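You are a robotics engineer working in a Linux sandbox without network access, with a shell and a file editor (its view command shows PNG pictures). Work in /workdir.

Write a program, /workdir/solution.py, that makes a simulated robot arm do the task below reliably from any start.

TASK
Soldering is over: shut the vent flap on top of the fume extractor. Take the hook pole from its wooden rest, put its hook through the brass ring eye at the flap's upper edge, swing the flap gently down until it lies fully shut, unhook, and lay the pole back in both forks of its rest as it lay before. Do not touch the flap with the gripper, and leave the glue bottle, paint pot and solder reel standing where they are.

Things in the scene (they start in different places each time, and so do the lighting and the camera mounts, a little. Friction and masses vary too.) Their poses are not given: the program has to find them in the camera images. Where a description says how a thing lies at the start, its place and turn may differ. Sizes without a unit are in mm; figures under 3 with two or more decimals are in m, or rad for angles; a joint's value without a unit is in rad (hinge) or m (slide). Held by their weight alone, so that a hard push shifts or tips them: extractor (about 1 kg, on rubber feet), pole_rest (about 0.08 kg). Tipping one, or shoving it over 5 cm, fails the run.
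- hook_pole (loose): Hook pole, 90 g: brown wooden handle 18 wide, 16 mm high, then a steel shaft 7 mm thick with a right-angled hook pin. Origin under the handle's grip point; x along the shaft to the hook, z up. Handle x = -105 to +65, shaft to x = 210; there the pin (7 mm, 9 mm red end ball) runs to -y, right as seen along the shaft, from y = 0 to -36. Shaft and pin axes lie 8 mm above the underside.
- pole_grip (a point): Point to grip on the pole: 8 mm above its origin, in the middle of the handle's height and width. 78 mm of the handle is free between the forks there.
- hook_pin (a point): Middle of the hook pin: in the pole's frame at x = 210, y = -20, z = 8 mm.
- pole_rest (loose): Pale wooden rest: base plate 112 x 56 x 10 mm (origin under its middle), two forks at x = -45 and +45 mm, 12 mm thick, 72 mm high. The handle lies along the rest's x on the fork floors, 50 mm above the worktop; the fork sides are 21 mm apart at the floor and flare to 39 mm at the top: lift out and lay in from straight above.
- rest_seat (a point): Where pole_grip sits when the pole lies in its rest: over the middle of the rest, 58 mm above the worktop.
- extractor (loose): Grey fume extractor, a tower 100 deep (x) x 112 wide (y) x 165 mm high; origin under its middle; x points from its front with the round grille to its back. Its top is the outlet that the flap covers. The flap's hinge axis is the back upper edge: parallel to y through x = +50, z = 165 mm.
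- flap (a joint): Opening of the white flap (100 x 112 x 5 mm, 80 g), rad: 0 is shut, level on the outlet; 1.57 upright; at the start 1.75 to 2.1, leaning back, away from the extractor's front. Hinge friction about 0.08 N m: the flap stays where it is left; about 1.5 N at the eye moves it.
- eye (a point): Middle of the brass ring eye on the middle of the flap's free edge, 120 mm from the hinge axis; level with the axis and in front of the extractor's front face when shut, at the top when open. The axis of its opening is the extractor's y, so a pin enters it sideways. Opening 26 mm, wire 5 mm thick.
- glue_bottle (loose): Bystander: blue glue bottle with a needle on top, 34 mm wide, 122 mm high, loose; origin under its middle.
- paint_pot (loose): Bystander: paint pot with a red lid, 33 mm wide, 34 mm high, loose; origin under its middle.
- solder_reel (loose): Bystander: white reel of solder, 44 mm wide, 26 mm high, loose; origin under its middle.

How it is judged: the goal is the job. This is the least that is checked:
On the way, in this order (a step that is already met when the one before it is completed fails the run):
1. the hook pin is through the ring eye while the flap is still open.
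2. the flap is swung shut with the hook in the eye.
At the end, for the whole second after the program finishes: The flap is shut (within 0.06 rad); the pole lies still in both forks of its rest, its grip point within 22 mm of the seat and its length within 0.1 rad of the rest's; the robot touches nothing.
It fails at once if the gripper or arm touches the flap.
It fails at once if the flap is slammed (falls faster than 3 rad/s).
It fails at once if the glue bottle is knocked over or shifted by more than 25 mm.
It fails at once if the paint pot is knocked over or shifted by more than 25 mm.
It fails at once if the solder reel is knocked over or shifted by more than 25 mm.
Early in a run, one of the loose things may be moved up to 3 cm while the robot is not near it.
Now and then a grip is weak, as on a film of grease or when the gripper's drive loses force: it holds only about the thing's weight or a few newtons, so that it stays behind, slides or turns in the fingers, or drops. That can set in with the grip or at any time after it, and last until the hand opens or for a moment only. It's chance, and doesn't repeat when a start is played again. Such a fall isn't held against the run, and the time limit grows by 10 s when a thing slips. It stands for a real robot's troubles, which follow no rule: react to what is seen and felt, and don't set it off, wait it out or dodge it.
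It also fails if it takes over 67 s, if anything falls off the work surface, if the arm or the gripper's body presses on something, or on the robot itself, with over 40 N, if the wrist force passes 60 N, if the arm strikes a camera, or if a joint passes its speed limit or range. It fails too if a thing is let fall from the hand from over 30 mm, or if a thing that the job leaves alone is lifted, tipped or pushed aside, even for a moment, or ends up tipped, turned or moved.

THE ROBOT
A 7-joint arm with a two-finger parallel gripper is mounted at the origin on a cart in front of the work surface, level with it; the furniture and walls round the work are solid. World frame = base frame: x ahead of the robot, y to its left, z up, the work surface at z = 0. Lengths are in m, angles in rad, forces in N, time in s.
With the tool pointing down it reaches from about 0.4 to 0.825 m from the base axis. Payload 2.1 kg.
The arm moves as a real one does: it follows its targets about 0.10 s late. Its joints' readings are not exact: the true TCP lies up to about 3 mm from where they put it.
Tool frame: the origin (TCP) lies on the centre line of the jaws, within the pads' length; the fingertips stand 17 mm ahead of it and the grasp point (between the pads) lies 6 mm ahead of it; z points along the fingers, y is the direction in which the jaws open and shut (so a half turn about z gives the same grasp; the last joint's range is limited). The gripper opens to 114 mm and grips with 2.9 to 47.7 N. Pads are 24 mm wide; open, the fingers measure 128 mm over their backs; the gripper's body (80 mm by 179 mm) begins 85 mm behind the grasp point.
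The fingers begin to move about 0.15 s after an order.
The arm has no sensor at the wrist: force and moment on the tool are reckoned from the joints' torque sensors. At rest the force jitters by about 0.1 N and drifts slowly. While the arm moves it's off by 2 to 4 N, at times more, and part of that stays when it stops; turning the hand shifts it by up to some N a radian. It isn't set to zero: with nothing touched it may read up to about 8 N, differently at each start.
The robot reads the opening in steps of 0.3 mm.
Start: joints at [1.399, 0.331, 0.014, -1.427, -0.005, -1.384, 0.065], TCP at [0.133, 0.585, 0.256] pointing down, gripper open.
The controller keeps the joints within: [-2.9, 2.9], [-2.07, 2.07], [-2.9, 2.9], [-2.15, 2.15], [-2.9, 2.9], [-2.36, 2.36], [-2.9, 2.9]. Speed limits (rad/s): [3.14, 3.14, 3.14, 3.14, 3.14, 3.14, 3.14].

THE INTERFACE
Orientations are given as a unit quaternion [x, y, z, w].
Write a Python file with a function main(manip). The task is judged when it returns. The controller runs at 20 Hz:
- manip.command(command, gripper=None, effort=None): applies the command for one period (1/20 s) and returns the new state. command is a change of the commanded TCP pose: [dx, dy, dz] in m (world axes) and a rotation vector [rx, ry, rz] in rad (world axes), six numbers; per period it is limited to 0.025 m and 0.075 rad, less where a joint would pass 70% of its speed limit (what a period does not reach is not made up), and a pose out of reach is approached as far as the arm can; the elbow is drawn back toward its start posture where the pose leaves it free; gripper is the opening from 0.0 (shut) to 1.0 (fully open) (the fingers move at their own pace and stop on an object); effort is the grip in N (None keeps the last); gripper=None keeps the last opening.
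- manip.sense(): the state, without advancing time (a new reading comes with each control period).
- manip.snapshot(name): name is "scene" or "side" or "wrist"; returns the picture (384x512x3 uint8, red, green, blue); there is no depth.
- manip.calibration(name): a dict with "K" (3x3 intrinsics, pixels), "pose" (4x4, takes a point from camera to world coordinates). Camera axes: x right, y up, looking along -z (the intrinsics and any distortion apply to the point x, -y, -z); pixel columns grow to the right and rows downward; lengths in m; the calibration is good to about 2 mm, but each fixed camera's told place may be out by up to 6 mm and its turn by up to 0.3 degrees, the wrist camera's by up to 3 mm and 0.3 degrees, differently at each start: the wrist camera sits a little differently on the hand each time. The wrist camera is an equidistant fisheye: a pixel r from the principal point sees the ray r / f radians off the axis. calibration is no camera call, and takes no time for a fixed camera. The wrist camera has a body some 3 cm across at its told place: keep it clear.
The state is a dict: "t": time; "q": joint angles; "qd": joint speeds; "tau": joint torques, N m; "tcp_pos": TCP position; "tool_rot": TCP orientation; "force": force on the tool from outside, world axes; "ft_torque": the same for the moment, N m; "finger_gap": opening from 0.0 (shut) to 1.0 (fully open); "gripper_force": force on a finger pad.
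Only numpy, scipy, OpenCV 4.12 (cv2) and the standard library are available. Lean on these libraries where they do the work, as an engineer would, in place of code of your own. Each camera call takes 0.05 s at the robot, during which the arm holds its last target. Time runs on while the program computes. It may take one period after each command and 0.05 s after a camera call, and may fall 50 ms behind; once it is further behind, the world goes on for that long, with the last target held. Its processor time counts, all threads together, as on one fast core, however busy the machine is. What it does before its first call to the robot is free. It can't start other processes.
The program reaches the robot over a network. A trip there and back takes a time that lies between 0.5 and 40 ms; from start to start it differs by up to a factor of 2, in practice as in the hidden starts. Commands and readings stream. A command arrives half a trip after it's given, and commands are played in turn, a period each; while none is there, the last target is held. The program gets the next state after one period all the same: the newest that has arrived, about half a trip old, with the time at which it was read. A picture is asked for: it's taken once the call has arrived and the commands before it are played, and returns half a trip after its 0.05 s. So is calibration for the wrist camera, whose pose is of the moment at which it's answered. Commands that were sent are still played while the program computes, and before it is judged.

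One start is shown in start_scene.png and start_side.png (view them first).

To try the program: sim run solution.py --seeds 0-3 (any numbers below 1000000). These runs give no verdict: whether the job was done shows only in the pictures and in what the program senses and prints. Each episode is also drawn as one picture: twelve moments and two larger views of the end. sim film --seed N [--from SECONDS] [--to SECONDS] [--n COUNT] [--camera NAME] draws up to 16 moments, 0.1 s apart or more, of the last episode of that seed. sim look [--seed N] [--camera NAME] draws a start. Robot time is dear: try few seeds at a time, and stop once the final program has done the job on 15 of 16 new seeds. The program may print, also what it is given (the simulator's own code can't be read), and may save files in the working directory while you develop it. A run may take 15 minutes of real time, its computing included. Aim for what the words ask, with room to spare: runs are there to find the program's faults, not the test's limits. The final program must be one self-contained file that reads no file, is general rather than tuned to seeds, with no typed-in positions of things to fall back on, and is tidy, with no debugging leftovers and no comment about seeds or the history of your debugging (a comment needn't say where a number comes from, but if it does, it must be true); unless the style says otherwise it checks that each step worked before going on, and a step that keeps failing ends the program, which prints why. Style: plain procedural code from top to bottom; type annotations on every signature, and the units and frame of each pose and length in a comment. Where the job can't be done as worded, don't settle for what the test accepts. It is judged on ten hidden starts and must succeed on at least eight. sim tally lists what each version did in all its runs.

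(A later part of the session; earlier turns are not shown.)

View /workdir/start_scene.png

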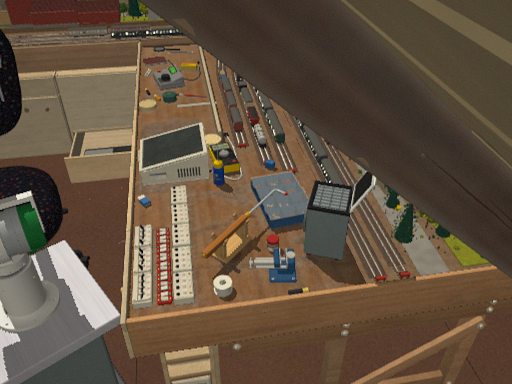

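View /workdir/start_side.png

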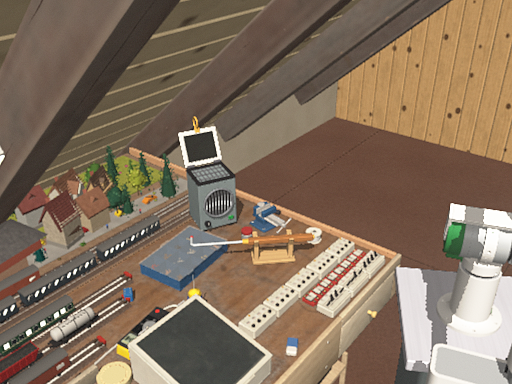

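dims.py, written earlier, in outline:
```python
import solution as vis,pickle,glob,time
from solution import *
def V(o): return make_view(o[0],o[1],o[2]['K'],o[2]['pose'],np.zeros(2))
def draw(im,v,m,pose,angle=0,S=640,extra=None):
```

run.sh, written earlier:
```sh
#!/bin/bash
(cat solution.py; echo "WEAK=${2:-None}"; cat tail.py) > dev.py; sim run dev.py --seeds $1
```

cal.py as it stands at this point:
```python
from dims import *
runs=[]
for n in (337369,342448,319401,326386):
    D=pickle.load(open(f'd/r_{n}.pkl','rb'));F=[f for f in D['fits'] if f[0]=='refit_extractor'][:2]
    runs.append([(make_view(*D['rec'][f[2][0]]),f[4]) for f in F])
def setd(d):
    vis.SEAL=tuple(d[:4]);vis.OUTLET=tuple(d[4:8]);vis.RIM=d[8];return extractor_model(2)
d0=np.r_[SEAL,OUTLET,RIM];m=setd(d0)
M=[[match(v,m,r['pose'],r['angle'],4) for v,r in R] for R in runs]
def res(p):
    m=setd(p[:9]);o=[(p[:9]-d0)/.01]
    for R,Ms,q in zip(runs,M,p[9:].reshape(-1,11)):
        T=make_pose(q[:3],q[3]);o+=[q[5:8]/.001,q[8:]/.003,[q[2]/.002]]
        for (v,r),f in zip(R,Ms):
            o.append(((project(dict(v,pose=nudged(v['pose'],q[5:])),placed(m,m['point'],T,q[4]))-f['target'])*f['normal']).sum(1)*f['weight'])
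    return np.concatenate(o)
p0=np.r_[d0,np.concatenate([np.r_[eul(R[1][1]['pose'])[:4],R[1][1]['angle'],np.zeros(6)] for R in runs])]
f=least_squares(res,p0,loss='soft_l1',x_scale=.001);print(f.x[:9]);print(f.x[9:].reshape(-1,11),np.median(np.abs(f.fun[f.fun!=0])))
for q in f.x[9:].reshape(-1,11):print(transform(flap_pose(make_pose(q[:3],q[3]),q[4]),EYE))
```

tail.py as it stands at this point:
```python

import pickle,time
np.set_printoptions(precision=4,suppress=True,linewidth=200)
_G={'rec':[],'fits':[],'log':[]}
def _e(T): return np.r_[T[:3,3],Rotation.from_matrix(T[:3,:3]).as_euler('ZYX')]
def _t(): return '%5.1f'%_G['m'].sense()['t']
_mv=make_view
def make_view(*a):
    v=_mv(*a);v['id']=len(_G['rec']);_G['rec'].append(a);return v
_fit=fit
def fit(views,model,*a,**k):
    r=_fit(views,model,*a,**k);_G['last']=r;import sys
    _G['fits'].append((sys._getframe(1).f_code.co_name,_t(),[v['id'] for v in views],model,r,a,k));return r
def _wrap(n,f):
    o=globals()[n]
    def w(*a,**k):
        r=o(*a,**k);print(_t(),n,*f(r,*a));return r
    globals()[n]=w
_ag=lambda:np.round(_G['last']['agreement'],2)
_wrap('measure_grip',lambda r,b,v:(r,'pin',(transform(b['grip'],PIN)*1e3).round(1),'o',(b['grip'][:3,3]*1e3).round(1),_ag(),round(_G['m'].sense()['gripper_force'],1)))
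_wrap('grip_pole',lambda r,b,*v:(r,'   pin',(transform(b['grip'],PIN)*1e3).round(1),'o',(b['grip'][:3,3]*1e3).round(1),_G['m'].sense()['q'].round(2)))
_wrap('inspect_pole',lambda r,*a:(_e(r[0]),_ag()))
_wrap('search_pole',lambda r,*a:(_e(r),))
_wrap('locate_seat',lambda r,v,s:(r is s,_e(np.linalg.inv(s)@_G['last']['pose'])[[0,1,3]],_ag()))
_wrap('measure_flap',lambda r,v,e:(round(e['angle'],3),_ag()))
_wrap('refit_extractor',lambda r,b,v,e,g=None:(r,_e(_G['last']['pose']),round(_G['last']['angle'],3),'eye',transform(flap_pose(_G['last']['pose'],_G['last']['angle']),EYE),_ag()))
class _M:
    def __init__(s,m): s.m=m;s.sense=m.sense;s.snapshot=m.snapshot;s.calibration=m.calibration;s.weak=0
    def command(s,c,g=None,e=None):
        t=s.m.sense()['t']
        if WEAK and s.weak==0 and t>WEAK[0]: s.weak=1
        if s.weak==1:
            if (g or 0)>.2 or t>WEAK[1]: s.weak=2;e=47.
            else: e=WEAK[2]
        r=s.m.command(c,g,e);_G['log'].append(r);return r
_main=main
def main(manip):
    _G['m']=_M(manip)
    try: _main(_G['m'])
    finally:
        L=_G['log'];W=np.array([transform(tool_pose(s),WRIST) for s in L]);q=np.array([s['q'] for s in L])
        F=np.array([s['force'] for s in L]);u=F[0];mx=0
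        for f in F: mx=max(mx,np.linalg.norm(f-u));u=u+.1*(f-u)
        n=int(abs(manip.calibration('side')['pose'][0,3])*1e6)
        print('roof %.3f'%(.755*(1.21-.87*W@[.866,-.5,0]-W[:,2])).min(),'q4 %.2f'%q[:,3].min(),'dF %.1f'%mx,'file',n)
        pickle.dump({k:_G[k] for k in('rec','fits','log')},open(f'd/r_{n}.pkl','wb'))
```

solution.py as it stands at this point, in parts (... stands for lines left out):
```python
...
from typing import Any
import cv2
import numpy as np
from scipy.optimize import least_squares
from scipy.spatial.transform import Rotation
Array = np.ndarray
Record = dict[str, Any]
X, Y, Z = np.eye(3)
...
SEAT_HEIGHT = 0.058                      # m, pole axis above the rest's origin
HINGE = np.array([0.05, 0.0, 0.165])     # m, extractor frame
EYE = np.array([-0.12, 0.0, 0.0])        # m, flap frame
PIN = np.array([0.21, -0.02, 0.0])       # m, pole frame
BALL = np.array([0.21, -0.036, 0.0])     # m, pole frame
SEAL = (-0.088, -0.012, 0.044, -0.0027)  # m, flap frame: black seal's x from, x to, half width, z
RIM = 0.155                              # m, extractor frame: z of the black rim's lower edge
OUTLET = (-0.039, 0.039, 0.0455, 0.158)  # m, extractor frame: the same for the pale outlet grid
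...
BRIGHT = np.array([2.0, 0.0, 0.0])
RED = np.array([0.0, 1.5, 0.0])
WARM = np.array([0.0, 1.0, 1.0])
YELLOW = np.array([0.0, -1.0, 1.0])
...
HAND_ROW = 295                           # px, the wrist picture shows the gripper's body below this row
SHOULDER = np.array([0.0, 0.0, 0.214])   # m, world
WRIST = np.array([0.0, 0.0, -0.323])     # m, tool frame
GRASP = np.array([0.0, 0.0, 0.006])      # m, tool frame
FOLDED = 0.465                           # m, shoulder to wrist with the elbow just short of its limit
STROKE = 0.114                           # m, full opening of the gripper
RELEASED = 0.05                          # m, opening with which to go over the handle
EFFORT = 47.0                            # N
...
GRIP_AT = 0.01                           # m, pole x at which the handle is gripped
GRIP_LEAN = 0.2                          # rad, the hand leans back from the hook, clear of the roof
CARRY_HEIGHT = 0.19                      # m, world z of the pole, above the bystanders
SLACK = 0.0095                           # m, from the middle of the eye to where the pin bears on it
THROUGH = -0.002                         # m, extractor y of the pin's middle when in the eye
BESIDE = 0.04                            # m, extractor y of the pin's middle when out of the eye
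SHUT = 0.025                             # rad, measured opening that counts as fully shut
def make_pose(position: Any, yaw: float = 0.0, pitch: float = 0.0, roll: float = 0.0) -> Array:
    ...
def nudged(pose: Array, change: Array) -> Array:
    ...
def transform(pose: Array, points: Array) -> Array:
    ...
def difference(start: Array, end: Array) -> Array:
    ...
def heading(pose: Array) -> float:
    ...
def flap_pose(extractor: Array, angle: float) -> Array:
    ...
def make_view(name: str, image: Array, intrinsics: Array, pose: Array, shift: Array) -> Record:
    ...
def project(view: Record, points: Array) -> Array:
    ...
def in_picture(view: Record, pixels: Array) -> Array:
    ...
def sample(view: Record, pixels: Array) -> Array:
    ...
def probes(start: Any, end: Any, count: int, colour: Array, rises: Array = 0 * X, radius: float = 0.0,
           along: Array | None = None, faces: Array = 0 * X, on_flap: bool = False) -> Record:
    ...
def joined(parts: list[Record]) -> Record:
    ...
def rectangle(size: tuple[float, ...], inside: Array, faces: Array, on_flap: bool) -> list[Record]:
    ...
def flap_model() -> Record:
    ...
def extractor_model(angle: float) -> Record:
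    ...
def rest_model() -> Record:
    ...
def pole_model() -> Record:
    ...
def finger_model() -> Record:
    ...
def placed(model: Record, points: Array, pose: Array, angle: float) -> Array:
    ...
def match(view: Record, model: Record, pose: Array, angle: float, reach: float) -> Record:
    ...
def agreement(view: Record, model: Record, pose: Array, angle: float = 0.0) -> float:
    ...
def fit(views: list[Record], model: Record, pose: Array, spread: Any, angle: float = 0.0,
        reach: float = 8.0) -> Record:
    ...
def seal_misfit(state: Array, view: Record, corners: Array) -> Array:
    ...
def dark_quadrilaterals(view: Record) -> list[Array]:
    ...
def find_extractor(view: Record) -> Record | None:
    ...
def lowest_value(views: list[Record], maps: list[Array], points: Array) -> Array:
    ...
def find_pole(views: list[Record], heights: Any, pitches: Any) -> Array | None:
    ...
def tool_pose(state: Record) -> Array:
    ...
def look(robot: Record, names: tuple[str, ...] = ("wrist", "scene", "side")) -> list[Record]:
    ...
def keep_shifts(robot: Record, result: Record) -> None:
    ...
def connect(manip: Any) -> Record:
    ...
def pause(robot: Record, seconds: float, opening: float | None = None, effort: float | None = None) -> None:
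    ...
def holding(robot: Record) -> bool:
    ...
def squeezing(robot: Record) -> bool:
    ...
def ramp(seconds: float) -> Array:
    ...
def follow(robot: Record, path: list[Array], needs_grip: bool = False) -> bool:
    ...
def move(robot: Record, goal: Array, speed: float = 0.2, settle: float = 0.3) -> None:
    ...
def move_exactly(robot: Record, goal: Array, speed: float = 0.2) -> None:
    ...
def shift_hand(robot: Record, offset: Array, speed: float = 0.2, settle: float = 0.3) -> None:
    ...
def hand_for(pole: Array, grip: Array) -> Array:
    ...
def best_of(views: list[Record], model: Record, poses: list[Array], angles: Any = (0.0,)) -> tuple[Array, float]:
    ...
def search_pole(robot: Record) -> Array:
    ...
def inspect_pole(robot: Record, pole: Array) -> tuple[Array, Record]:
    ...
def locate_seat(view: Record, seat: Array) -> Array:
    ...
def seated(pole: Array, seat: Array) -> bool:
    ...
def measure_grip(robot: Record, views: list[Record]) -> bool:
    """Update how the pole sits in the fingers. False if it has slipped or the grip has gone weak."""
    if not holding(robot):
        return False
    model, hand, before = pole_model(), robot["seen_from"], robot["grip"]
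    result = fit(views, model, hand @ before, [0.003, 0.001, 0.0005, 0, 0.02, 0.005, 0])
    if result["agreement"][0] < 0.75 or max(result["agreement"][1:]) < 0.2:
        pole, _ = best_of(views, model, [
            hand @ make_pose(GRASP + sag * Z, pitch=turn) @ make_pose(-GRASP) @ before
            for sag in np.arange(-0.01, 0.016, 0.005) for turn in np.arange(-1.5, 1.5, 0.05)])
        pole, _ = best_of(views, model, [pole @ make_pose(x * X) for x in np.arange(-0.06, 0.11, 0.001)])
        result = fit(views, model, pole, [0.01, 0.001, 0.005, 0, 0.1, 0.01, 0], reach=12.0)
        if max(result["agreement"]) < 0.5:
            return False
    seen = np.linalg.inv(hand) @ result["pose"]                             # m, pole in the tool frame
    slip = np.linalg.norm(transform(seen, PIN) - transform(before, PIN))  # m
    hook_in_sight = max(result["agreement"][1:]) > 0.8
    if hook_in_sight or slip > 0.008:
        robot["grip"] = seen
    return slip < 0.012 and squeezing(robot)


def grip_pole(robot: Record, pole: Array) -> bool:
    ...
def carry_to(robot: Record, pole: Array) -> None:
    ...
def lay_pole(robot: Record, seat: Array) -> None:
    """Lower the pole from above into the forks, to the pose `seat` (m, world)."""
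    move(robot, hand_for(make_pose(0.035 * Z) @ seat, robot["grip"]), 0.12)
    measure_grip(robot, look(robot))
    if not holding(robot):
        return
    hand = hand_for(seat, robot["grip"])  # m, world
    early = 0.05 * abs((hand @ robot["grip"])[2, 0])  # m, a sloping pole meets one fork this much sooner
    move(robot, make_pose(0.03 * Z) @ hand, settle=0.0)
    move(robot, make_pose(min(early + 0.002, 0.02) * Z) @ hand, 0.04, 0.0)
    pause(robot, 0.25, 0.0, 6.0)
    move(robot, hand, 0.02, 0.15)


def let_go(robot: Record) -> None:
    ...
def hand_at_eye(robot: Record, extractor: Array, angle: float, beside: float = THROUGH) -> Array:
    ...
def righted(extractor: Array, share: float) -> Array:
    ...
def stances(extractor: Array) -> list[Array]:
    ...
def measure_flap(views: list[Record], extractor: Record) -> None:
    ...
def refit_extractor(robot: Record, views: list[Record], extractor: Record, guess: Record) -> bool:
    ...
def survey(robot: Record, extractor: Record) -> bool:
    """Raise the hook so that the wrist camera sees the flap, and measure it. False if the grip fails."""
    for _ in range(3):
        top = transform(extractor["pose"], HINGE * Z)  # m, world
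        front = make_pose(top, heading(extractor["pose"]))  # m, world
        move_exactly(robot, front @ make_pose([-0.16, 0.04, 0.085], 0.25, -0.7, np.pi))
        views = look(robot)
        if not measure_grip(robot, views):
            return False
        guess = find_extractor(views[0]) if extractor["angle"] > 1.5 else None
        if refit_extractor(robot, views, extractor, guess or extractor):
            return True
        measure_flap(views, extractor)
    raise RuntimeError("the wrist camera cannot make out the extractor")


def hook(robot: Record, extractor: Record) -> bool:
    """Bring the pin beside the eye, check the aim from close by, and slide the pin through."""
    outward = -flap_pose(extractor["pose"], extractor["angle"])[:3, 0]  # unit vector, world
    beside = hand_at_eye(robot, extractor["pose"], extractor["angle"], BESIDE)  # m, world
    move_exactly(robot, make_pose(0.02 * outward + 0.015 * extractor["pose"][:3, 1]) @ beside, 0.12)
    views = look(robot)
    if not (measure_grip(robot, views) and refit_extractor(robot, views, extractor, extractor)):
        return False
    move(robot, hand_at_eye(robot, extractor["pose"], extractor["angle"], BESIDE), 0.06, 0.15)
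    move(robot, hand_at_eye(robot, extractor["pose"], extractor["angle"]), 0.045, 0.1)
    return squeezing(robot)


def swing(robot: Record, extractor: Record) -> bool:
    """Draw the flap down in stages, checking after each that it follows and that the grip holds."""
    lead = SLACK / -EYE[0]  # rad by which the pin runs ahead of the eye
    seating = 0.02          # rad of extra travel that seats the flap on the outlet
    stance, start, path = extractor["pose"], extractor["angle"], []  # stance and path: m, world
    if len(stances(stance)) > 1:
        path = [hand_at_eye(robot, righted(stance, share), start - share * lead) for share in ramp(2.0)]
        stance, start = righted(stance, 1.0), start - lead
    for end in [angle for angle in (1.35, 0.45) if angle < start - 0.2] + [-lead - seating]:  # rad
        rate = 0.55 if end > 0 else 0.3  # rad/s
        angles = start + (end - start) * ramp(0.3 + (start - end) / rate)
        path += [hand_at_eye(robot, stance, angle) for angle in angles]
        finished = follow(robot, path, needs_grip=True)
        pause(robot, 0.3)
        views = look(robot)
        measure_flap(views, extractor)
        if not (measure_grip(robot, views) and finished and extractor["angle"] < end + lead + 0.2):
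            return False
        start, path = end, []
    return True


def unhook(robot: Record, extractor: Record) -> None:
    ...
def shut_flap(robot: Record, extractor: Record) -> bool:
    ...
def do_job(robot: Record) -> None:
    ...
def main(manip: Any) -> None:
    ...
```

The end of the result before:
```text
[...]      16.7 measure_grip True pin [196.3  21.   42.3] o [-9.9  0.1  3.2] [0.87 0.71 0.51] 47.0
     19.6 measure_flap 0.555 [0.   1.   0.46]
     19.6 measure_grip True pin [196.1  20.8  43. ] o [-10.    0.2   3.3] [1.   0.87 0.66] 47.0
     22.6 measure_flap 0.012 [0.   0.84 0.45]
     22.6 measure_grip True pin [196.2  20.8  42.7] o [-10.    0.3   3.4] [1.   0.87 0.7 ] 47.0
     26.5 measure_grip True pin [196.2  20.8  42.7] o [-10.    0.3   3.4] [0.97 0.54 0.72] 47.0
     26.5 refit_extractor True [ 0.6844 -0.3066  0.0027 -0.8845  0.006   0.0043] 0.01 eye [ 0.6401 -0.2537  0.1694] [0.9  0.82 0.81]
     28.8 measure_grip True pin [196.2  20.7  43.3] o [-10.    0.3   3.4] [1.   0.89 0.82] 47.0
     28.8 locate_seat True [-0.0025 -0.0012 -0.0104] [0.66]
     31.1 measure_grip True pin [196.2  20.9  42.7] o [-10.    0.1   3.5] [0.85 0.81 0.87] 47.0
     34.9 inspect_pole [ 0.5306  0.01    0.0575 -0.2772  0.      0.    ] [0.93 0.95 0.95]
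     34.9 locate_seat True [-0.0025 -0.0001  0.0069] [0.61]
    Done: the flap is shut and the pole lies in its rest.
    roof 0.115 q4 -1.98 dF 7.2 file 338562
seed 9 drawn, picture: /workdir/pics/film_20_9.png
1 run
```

```bash
cd /workdir; cat > pf.py <<'E'
from dims import *
import sys
I=[]
for n in sys.argv[1:]:
    L=pickle.load(open(f'd/r_{n}.pkl','rb'))['log'];im=np.full((360,1900,3),255,'u1');t=np.array([s['t'] for s in L])*40
    F=np.array([s['force'] for s in L]);F-=np.median(F,0)
    for k in range(0,48,2):cv2.line(im,(k*40,0),(k*40,360),(220,)*3);cv2.putText(im,str(k),(k*40,12),0,.4,(0,0,0))
    for k,c in enumerate(((0,0,255),(0,160,0),(255,0,0))):cv2.polylines(im,[np.c_[t,180-F[:,k]*15].astype('i4')],0,c)
    cv2.polylines(im,[np.c_[t,[360-s['tcp_pos'][2]*1000 for s in L]].astype('i4')],0,(0,0,0));I.append(im)
cv2.imwrite('d/m.png',np.vstack(I))
E
python3 pf.py 338562 319787 319401
```

View /workdir/d/m.png

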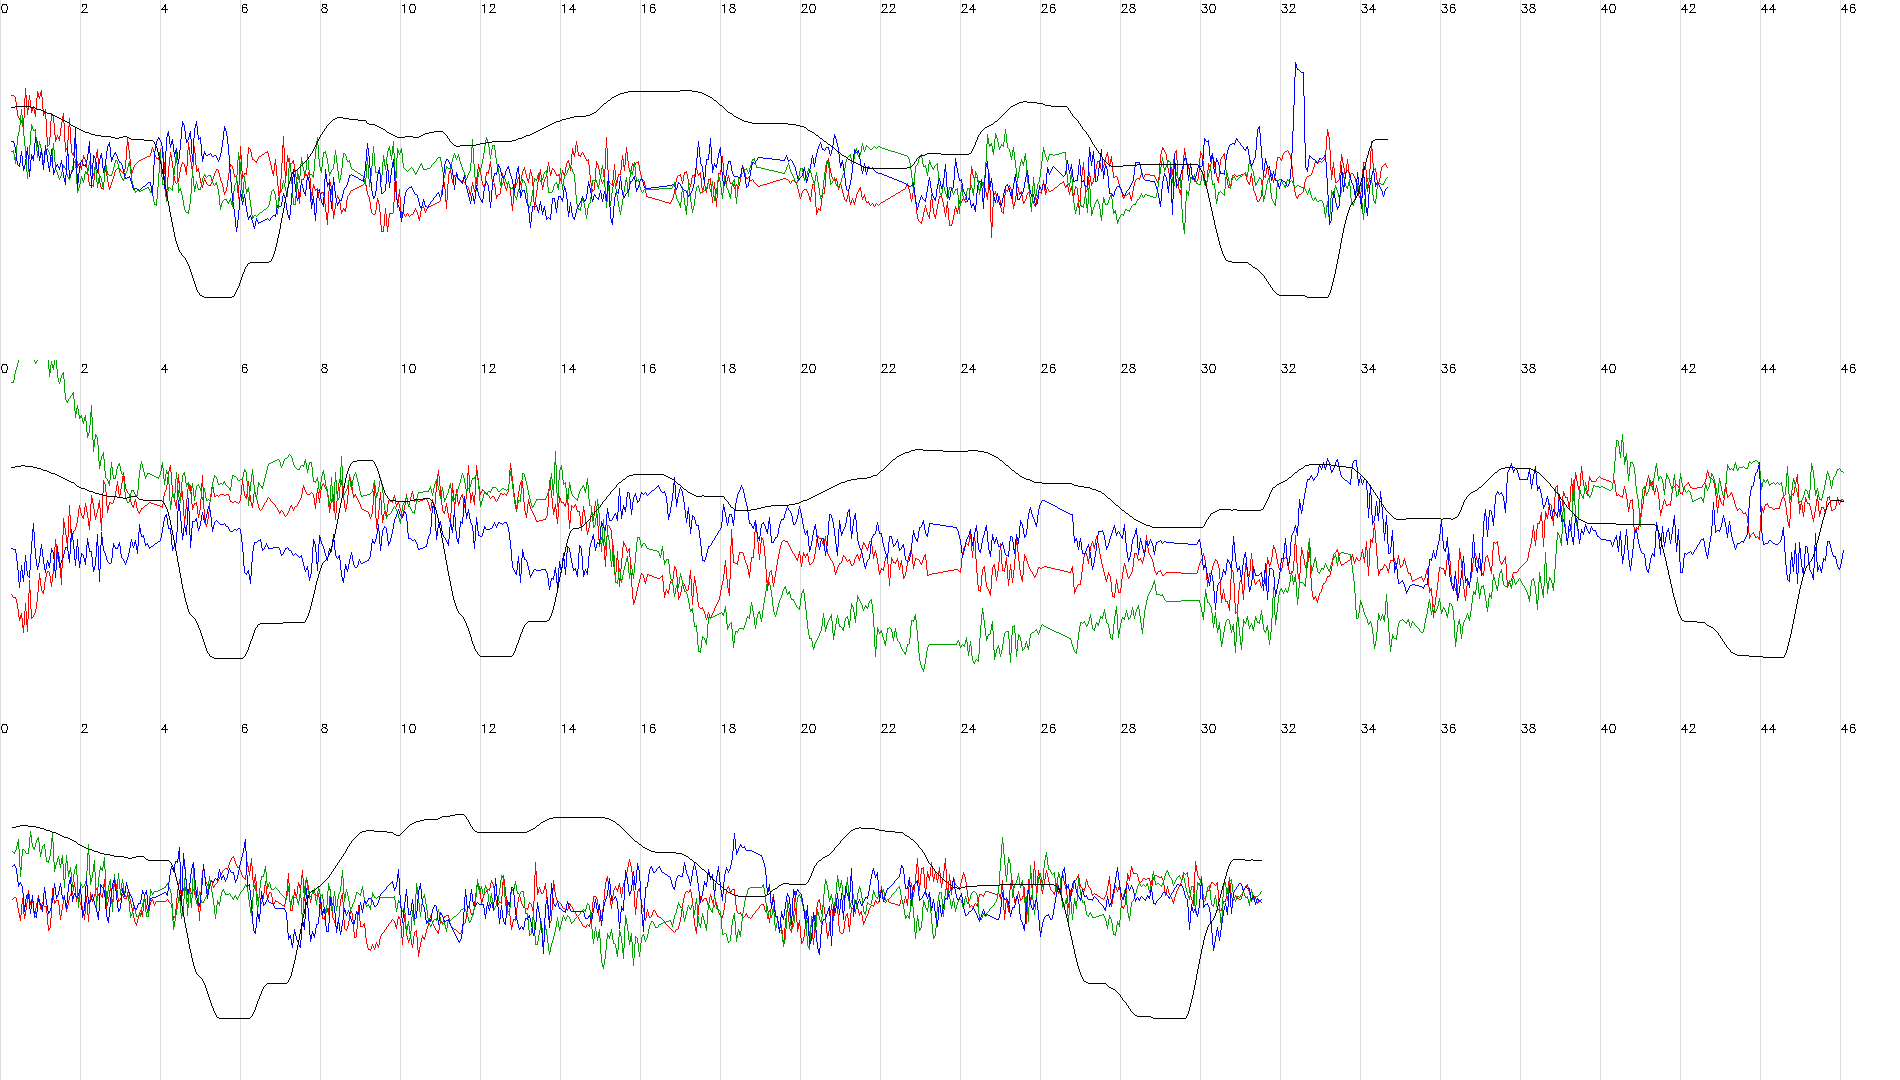

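```bash
cd /workdir; python3 - <<'E'
import pickle
L=pickle.load(open('d/r_319787.pkl','rb'))['log']
print([(round(s['t'],2),round(s['finger_gap']*114,1),round(s['gripper_force'],1)) for s in L if 5.6<s['t']<7])
s=open('solution.py').read()
def rp(a,b):
    global s
    assert a in s,a
    s=s.replace(a,b)
rp("seating = 0.02 ","seating = 0.04 ")
rp('''    hook_in_sight = max(result["agreement"][1:]) > 0.8
    if hook_in_sight or slip > 0.008:
''','''    clear_views = sum(share > 0.75 for share in result["agreement"][1:])
    if slip > (0.008, 0.005, 0.0)[clear_views]:  # m, what so many fixed views of the hook can resolve
''')
rp('''    if not (measure_grip(robot, views) and refit_extractor(robot, views, extractor, extractor)):
        return False
''','''    if not measure_grip(robot, views):
        return False
    if extractor["angle"] > 1.6 and not refit_extractor(robot, views, extractor, extractor):
        return False
''')
rp("move(robot, hand, 0.02, 0.15)","move(robot, make_pose(0.0005 * Z) @ hand, 0.02, 0.15)")
open('solution.py','w').write(s)
t=open('tail.py').read()
t=t.replace("s.sense=m.sense;","").replace("    def command(s","    def sense(s):\n        r=dict(s.m.sense())\n        if s.weak==1 and WEAK[3] and r['gripper_force']>1: r['gripper_force']=47.\n        return r\n    def command(s")
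open('tail.py','w').write(t)
E
./run.sh 5 "(7.5,99,2.9,1)"; ./run.sh 6 "(15.5,99,2.9,0)"
```

```text
[(5.61, 36.5, 0.0), (5.66, 29.9, 0.0), (5.71, 23.0, 0.0), (5.76, 17.8, 47.0), (5.81, 17.8, 47.0), (5.86, 17.8, 47.0), (5.91, 17.8, 47.0), (5.96, 18.1, 19.8), (6.01, 18.1, 5.9), (6.06, 18.1, 4.9), (6.11, 18.1, 4.8), (6.16, 18.1, 4.8), (6.21, 18.1, 4.8), (6.26, 18.1, 4.8), (6.31, 17.5, 4.7), (6.36, 7.5, 0.0), (6.41, 2.6, 0.0), (6.46, 0.9, 0.0), (6.51, 0.6, 0.0), (6.56, 0.6, 0.0), (6.61, 0.6, 0.0), (6.66, 0.6, 0.0), (6.71, 0.6, 0.0), (6.93, 0.6, 0.0), (6.98, 0.6, 0.0)]
seed 5: stopped at 67.00 s: out of time (67.0 s, 1.43 s of it while the program computed)
  peaks (forces smoothed over 0.04 s; joint_speed as a share of its limit): {'wrist_N': 6.34, 'joint_speed': 0.55}
  printed:
      0.2 search_pole [ 0.501  -0.0468  0.0573 -0.2754  0.      0.    ]
      3.8 inspect_pole [ 0.5036 -0.0482  0.056  -0.2673  0.      0.    ] [0.95 0.93 0.93]
      5.8 grip_pole True    pin [196.8  18.6  45.4] o [-9.  -1.5  3.7] [ 0.29  0.3  -0.33 -2.01  0.07 -0.66  0.2 ]
      6.7 measure_grip True pin [196.8  21.2  43.3] o [-9.3  0.2  3.7] [0.84 0.89 0.89] 47.0
      9.0 measure_grip True pin [196.8  21.2  43.3] o [-9.3  0.2  3.7] [0.97 0.49 0.65] 47.0
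      9.1 refit_extractor True [ 0.6477 -0.2807  0.0017 -1.072   0.0109  0.0019] 1.762 eye [ 0.6836 -0.3476  0.2837] [0.89 0.75 0.39]
     10.3 measure_grip True pin [196.8  21.2  43.3] o [-9.3  0.2  3.7] [0.97 0.51 0.34] 47.0
     10.3 refit_extractor True [ 0.6477 -0.2818  0.0015 -1.0734  0.0057  0.0018] 1.764 eye [ 0.6829 -0.3476  0.2839] [0.94 0.73 0.47]
     13.5 measure_flap 1.393 [0.9  0.78 0.56]
     13.5 measure_grip True pin [196.8  21.2  43.3] o [-9.3  0.2  3.7] [0.9  0.91 0.47] 47.0
     15.9 measure_flap 0.563 [0.   1.   0.24]
     15.9 measure_grip True pin [196.8  21.2  43.3] o [-9.3  0.2  3.7] [0.94 0.88 0.56] 47.0
     18.7 measure_flap 0.331 [0.   0.98 0.3 ]
     18.7 measure_grip True pin [196.8  21.2  43.3] o [-9.3  0.2  3.7] [0.87 0.27 0.39] 47.0
    Hooking or swinging did not go as planned.
     21.4 measure_grip True pin [196.8  21.2  43.3] o [-9.3  0.2  3.7] [0.84 0.21 0.16] 47.0
     21.4 refit_extractor True [ 0.6475 -0.2814  0.0024 -1.0724  0.0057  0.0023] 0.326 eye [ 0.6172 -0.2267  0.2061] [0.82 0.98 0.57]
     23.1 measure_grip True pin [196.8  21.2  43.3] o [-9.3  0.2  3.7] [0.82 0.3  0.18] 47.0
     26.9 measure_flap 0.33 [0.   0.95 0.28]
     27.0 measure_grip True pin [196.8  21.2  43.3] o [-9.3  0.2  3.7] [0.8  0.27 0.3 ] 47.0
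    Hooking or swinging did not go as planned.
     30.3 measure_grip False pin [198.5  21.4 -33.3] o [-8.2  0.4  3.6] [0.97 0.49 0.71] 47.0
     32.3 measure_grip True pin [198.5  21.8 -32.3] o [-8.2  0.4  3.7] [0.88 0.85 0.88] 47.0
     32.3 locate_seat True [-0.0027 -0.0012 -0.0059] [0.78]
     34.6 measure_grip True pin [198.4  21.6 -33.4] o [-8.1  0.4  3.7] [0.92 0.88 0.88] 47.0
     38.4 inspect_pole [ 0.5022 -0.0491  0.0565 -0.2676  0.      0.    ] [0.96 0.95 0.94]
     38.4 locate_seat True [-0.0021 -0.0006  0.0059] [0.75]
    The pole slipped or does not lie right; taking it again.
     40.4 grip_pole True    pin [197.5  18.7  45.2] o [-8.3 -0.8  3.6] [ 0.08  0.24 -0.09 -2.05 -0.05 -0.65  0.31]
     41.4 measure_grip False pin [197.5  21.2  42.5] o [-8.8  0.3  3.5] [0.84 0.91 0.89] 14.7
     41.9 measure_grip False pin [197.4  21.4  42.8] o [-8.8  0.3  3.5] [0.87 0.91 0.87] 14.7
     45.7 inspect_pole [ 0.5037 -0.0495  0.0553 -0.2684  0.      0.    ] [0.86 0.95 0.91]
     45.7 locate_seat True [-0.0025 -0.0011  0.0011] [0.74]
    The pole slipped or does not lie right; taking it again.
     47.7 grip_pole True    pin [196.9  19.2  45.5] o [-8.9 -0.9  3.8] [ 0.1   0.25 -0.11 -2.05 -0.04 -0.65  0.29]
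     48.7 measure_grip True pin [196.8  21.2  43.2] o [-9.3  0.2  3.7] [0.81 0.89 0.88] 47.0
     51.0 measure_grip True pin [196.8  21.2  43.2] o [-9.3  0.2  3.7] [0.97 0.55 0.67] 47.0
     51.0 refit_extractor True [ 0.6476 -0.2815  0.0024 -1.0717  0.0057  0.0026] 0.325 eye [ 0.6172 -0.2268  0.2061] [0.86 0.98 0.58]
     53.2 measure_grip True pin [196.8  21.2  43.2] o [-9.3  0.2  3.7] [0.74 0.82 0.5 ] 47.0
     57.1 measure_flap -0.004 [0.   1.   0.25]
     57.1 measure_grip True pin [196.8  21.2  43.2] o [-9.3  0.2  3.7] [0.97 0.84 0.66] 47.0
     60.2 measure_grip True pin [196.8  21.2  43.2] o [-9.3  0.2  3.7] [0.97 0.58 0.66] 47.0
     60.2 refit_extractor True [ 0.6479 -0.2818  0.0016 -1.074   0.0058  0.003 ] -0.009 eye [ 0.6145 -0.2213  0.166 ] [0.87 1.   0.52]
     61.9 measure_grip True pin [196.6  21.4  44.5] o [-9.3  0.2  3.7] [0.86 0.86 0.9 ] 47.0
     61.9 locate_seat True [-0.002  -0.0022 -0.0154] [0.81]
     64.2 measure_grip True pin [196.8  21.4  43.4] o [-9.3  0.2  3.7] [0.83 0.85 0.89] 47.0
seed 5 drawn, picture: /workdir/pics/film_21_5.png
1 run
seed 6: ran (52.28 s, 0.43 s of it while the program computed)
  peaks (forces smoothed over 0.04 s; joint_speed as a share of its limit): {'wrist_N': 3.49, 'joint_speed': 0.63}
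  printed:
      0.2 search_pole [ 0.5035 -0.1041  0.0575  0.0989  0.      0.    ]
      3.9 inspect_pole [ 0.5048 -0.1034  0.0577  0.1152  0.      0.    ] [0.98 0.95 0.93]
      5.9 grip_pole True    pin [197.8  19.1  44.3] o [-8.1 -0.4  3.1] [ 0.08  0.31 -0.28 -1.97  0.22 -0.69 -0.45]
      6.9 measure_grip True pin [197.8  19.1  44.3] o [-8.1 -0.4  3.1] [0.82 0.71 0.9 ] 47.0
      9.6 measure_grip True pin [197.8  19.1  44.3] o [-8.1 -0.4  3.1] [1.   0.45 0.68] 47.0
      9.6 refit_extractor True [ 0.6653 -0.2973  0.0022 -1.0367  0.0071 -0.001 ] 2.084 eye [ 0.7219 -0.3926  0.2709] [0.93 0.65 0.69]
     11.3 measure_grip True pin [197.8  19.1  44.3] o [-8.1 -0.4  3.1] [1.   0.29 0.39] 47.0
     11.3 refit_extractor True [ 0.6655 -0.298   0.0029 -1.0391  0.0037 -0.0002] 2.091 eye [ 0.7216 -0.3933  0.2716] [0.99 0.65 0.44]
     15.0 measure_flap 1.39 [0.94 0.61 0.56]
     15.1 measure_grip True pin [197.8  19.1  44.3] o [-8.1 -0.4  3.1] [0.9  0.63 0.48] 47.0
     16.1 measure_flap 0.458 [0.26 0.36 0.72]
     16.1 measure_grip False pin [197.8  19.1  44.3] o [-8.1 -0.4  3.1] [1.   0.75 0.47] 2.9
    Hooking or swinging did not go as planned.
     18.4 measure_grip False pin [198.7  20.4  42. ] o [-7.7  0.2  3.2] [0.93 0.86 0.86] 2.9
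     18.4 locate_seat True [-0.002  -0.0006 -0.0055] [0.81]
     21.0 measure_grip False pin [198.7  20.4  42. ] o [-7.7  0.2  3.2] [0.86 0.74 0.9 ] 2.9
     24.8 inspect_pole [ 0.5042 -0.1058  0.0579  0.115   0.      0.    ] [0.93 0.95 0.93]
     24.8 locate_seat True [-0.0025  0.      0.0021] [0.69]
    The pole slipped or does not lie right; taking it again.
     26.8 grip_pole True    pin [196.5  16.7  46.2] o [-9.5 -1.7  4.4] [-0.1   0.26 -0.08 -2.01  0.12 -0.68 -0.37]
     27.8 measure_grip True pin [197.2  20.6  43. ] o [-9.2  0.2  4.5] [0.83 0.74 0.89] 47.0
     30.8 measure_grip True pin [197.2  20.6  43. ] o [-9.2  0.2  4.5] [1.   0.46 0.68] 47.0
     30.8 refit_extractor False [ 0.6692 -0.2962  0.0015 -1.0357  0.0038 -0.0004] 0.446 eye [ 0.64   -0.2467  0.2184] [0.38 0.36 0.54]
     31.0 measure_flap 1.15 [0.77 0.69 0.34]
     31.6 measure_grip True pin [197.2  20.6  43. ] o [-9.2  0.2  4.5] [1.   0.44 0.67] 47.0
     31.6 refit_extractor True [ 0.6659 -0.2977  0.0013 -1.0457  0.0043 -0.001 ] 1.157 eye [ 0.6676 -0.3001  0.2761] [0.79 0.7  0.35]
     32.9 measure_grip True pin [197.2  20.6  43. ] o [-9.2  0.2  4.5] [1.   0.52 0.44] 47.0
     36.6 measure_flap 0.517 [0.   0.98 0.33]
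     36.6 measure_grip True pin [197.2  20.6  43. ] o [-9.2  0.2  4.5] [0.98 0.89 0.49] 47.0
     39.2 measure_flap 0.003 [0.   1.   0.24]
     39.3 measure_grip True pin [197.2  20.6  43. ] o [-9.2  0.2  4.5] [0.9  0.78 0.66] 47.0
     42.4 measure_grip True pin [197.2  20.6  43. ] o [-9.2  0.2  4.5] [0.97 0.45 0.68] 47.0
     42.4 refit_extractor True [ 0.6654 -0.2975  0.0023 -1.0386  0.0044 -0.0005] -0.005 eye [ 0.6303 -0.2378  0.167 ] [0.83 0.95 0.54]
     44.4 measure_grip True pin [197.7  20.5  41.2] o [-9.1  0.1  4.5] [0.95 0.88 0.86] 47.0
     44.4 locate_seat False [-0.0017 -0.0037 -0.015 ] [0.76]
     47.1 measure_grip True pin [197.7  20.5  41.2] o [-9.1  0.1  4.5] [0.8  0.73 0.87] 47.0
     50.9 inspect_pole [ 0.5027 -0.1095  0.0577  0.0972  0.      0.    ] [1.   0.93 0.91]
     50.9 locate_seat True [-0.0003  0.0001  0.0094] [0.83]
    Done: the flap is shut and the pole lies in its rest.
    roof 0.131 q4 -2.01 dF 5.8 file 322635
seed 6 drawn, picture: /workdir/pics/film_22_6.png
1 run
```

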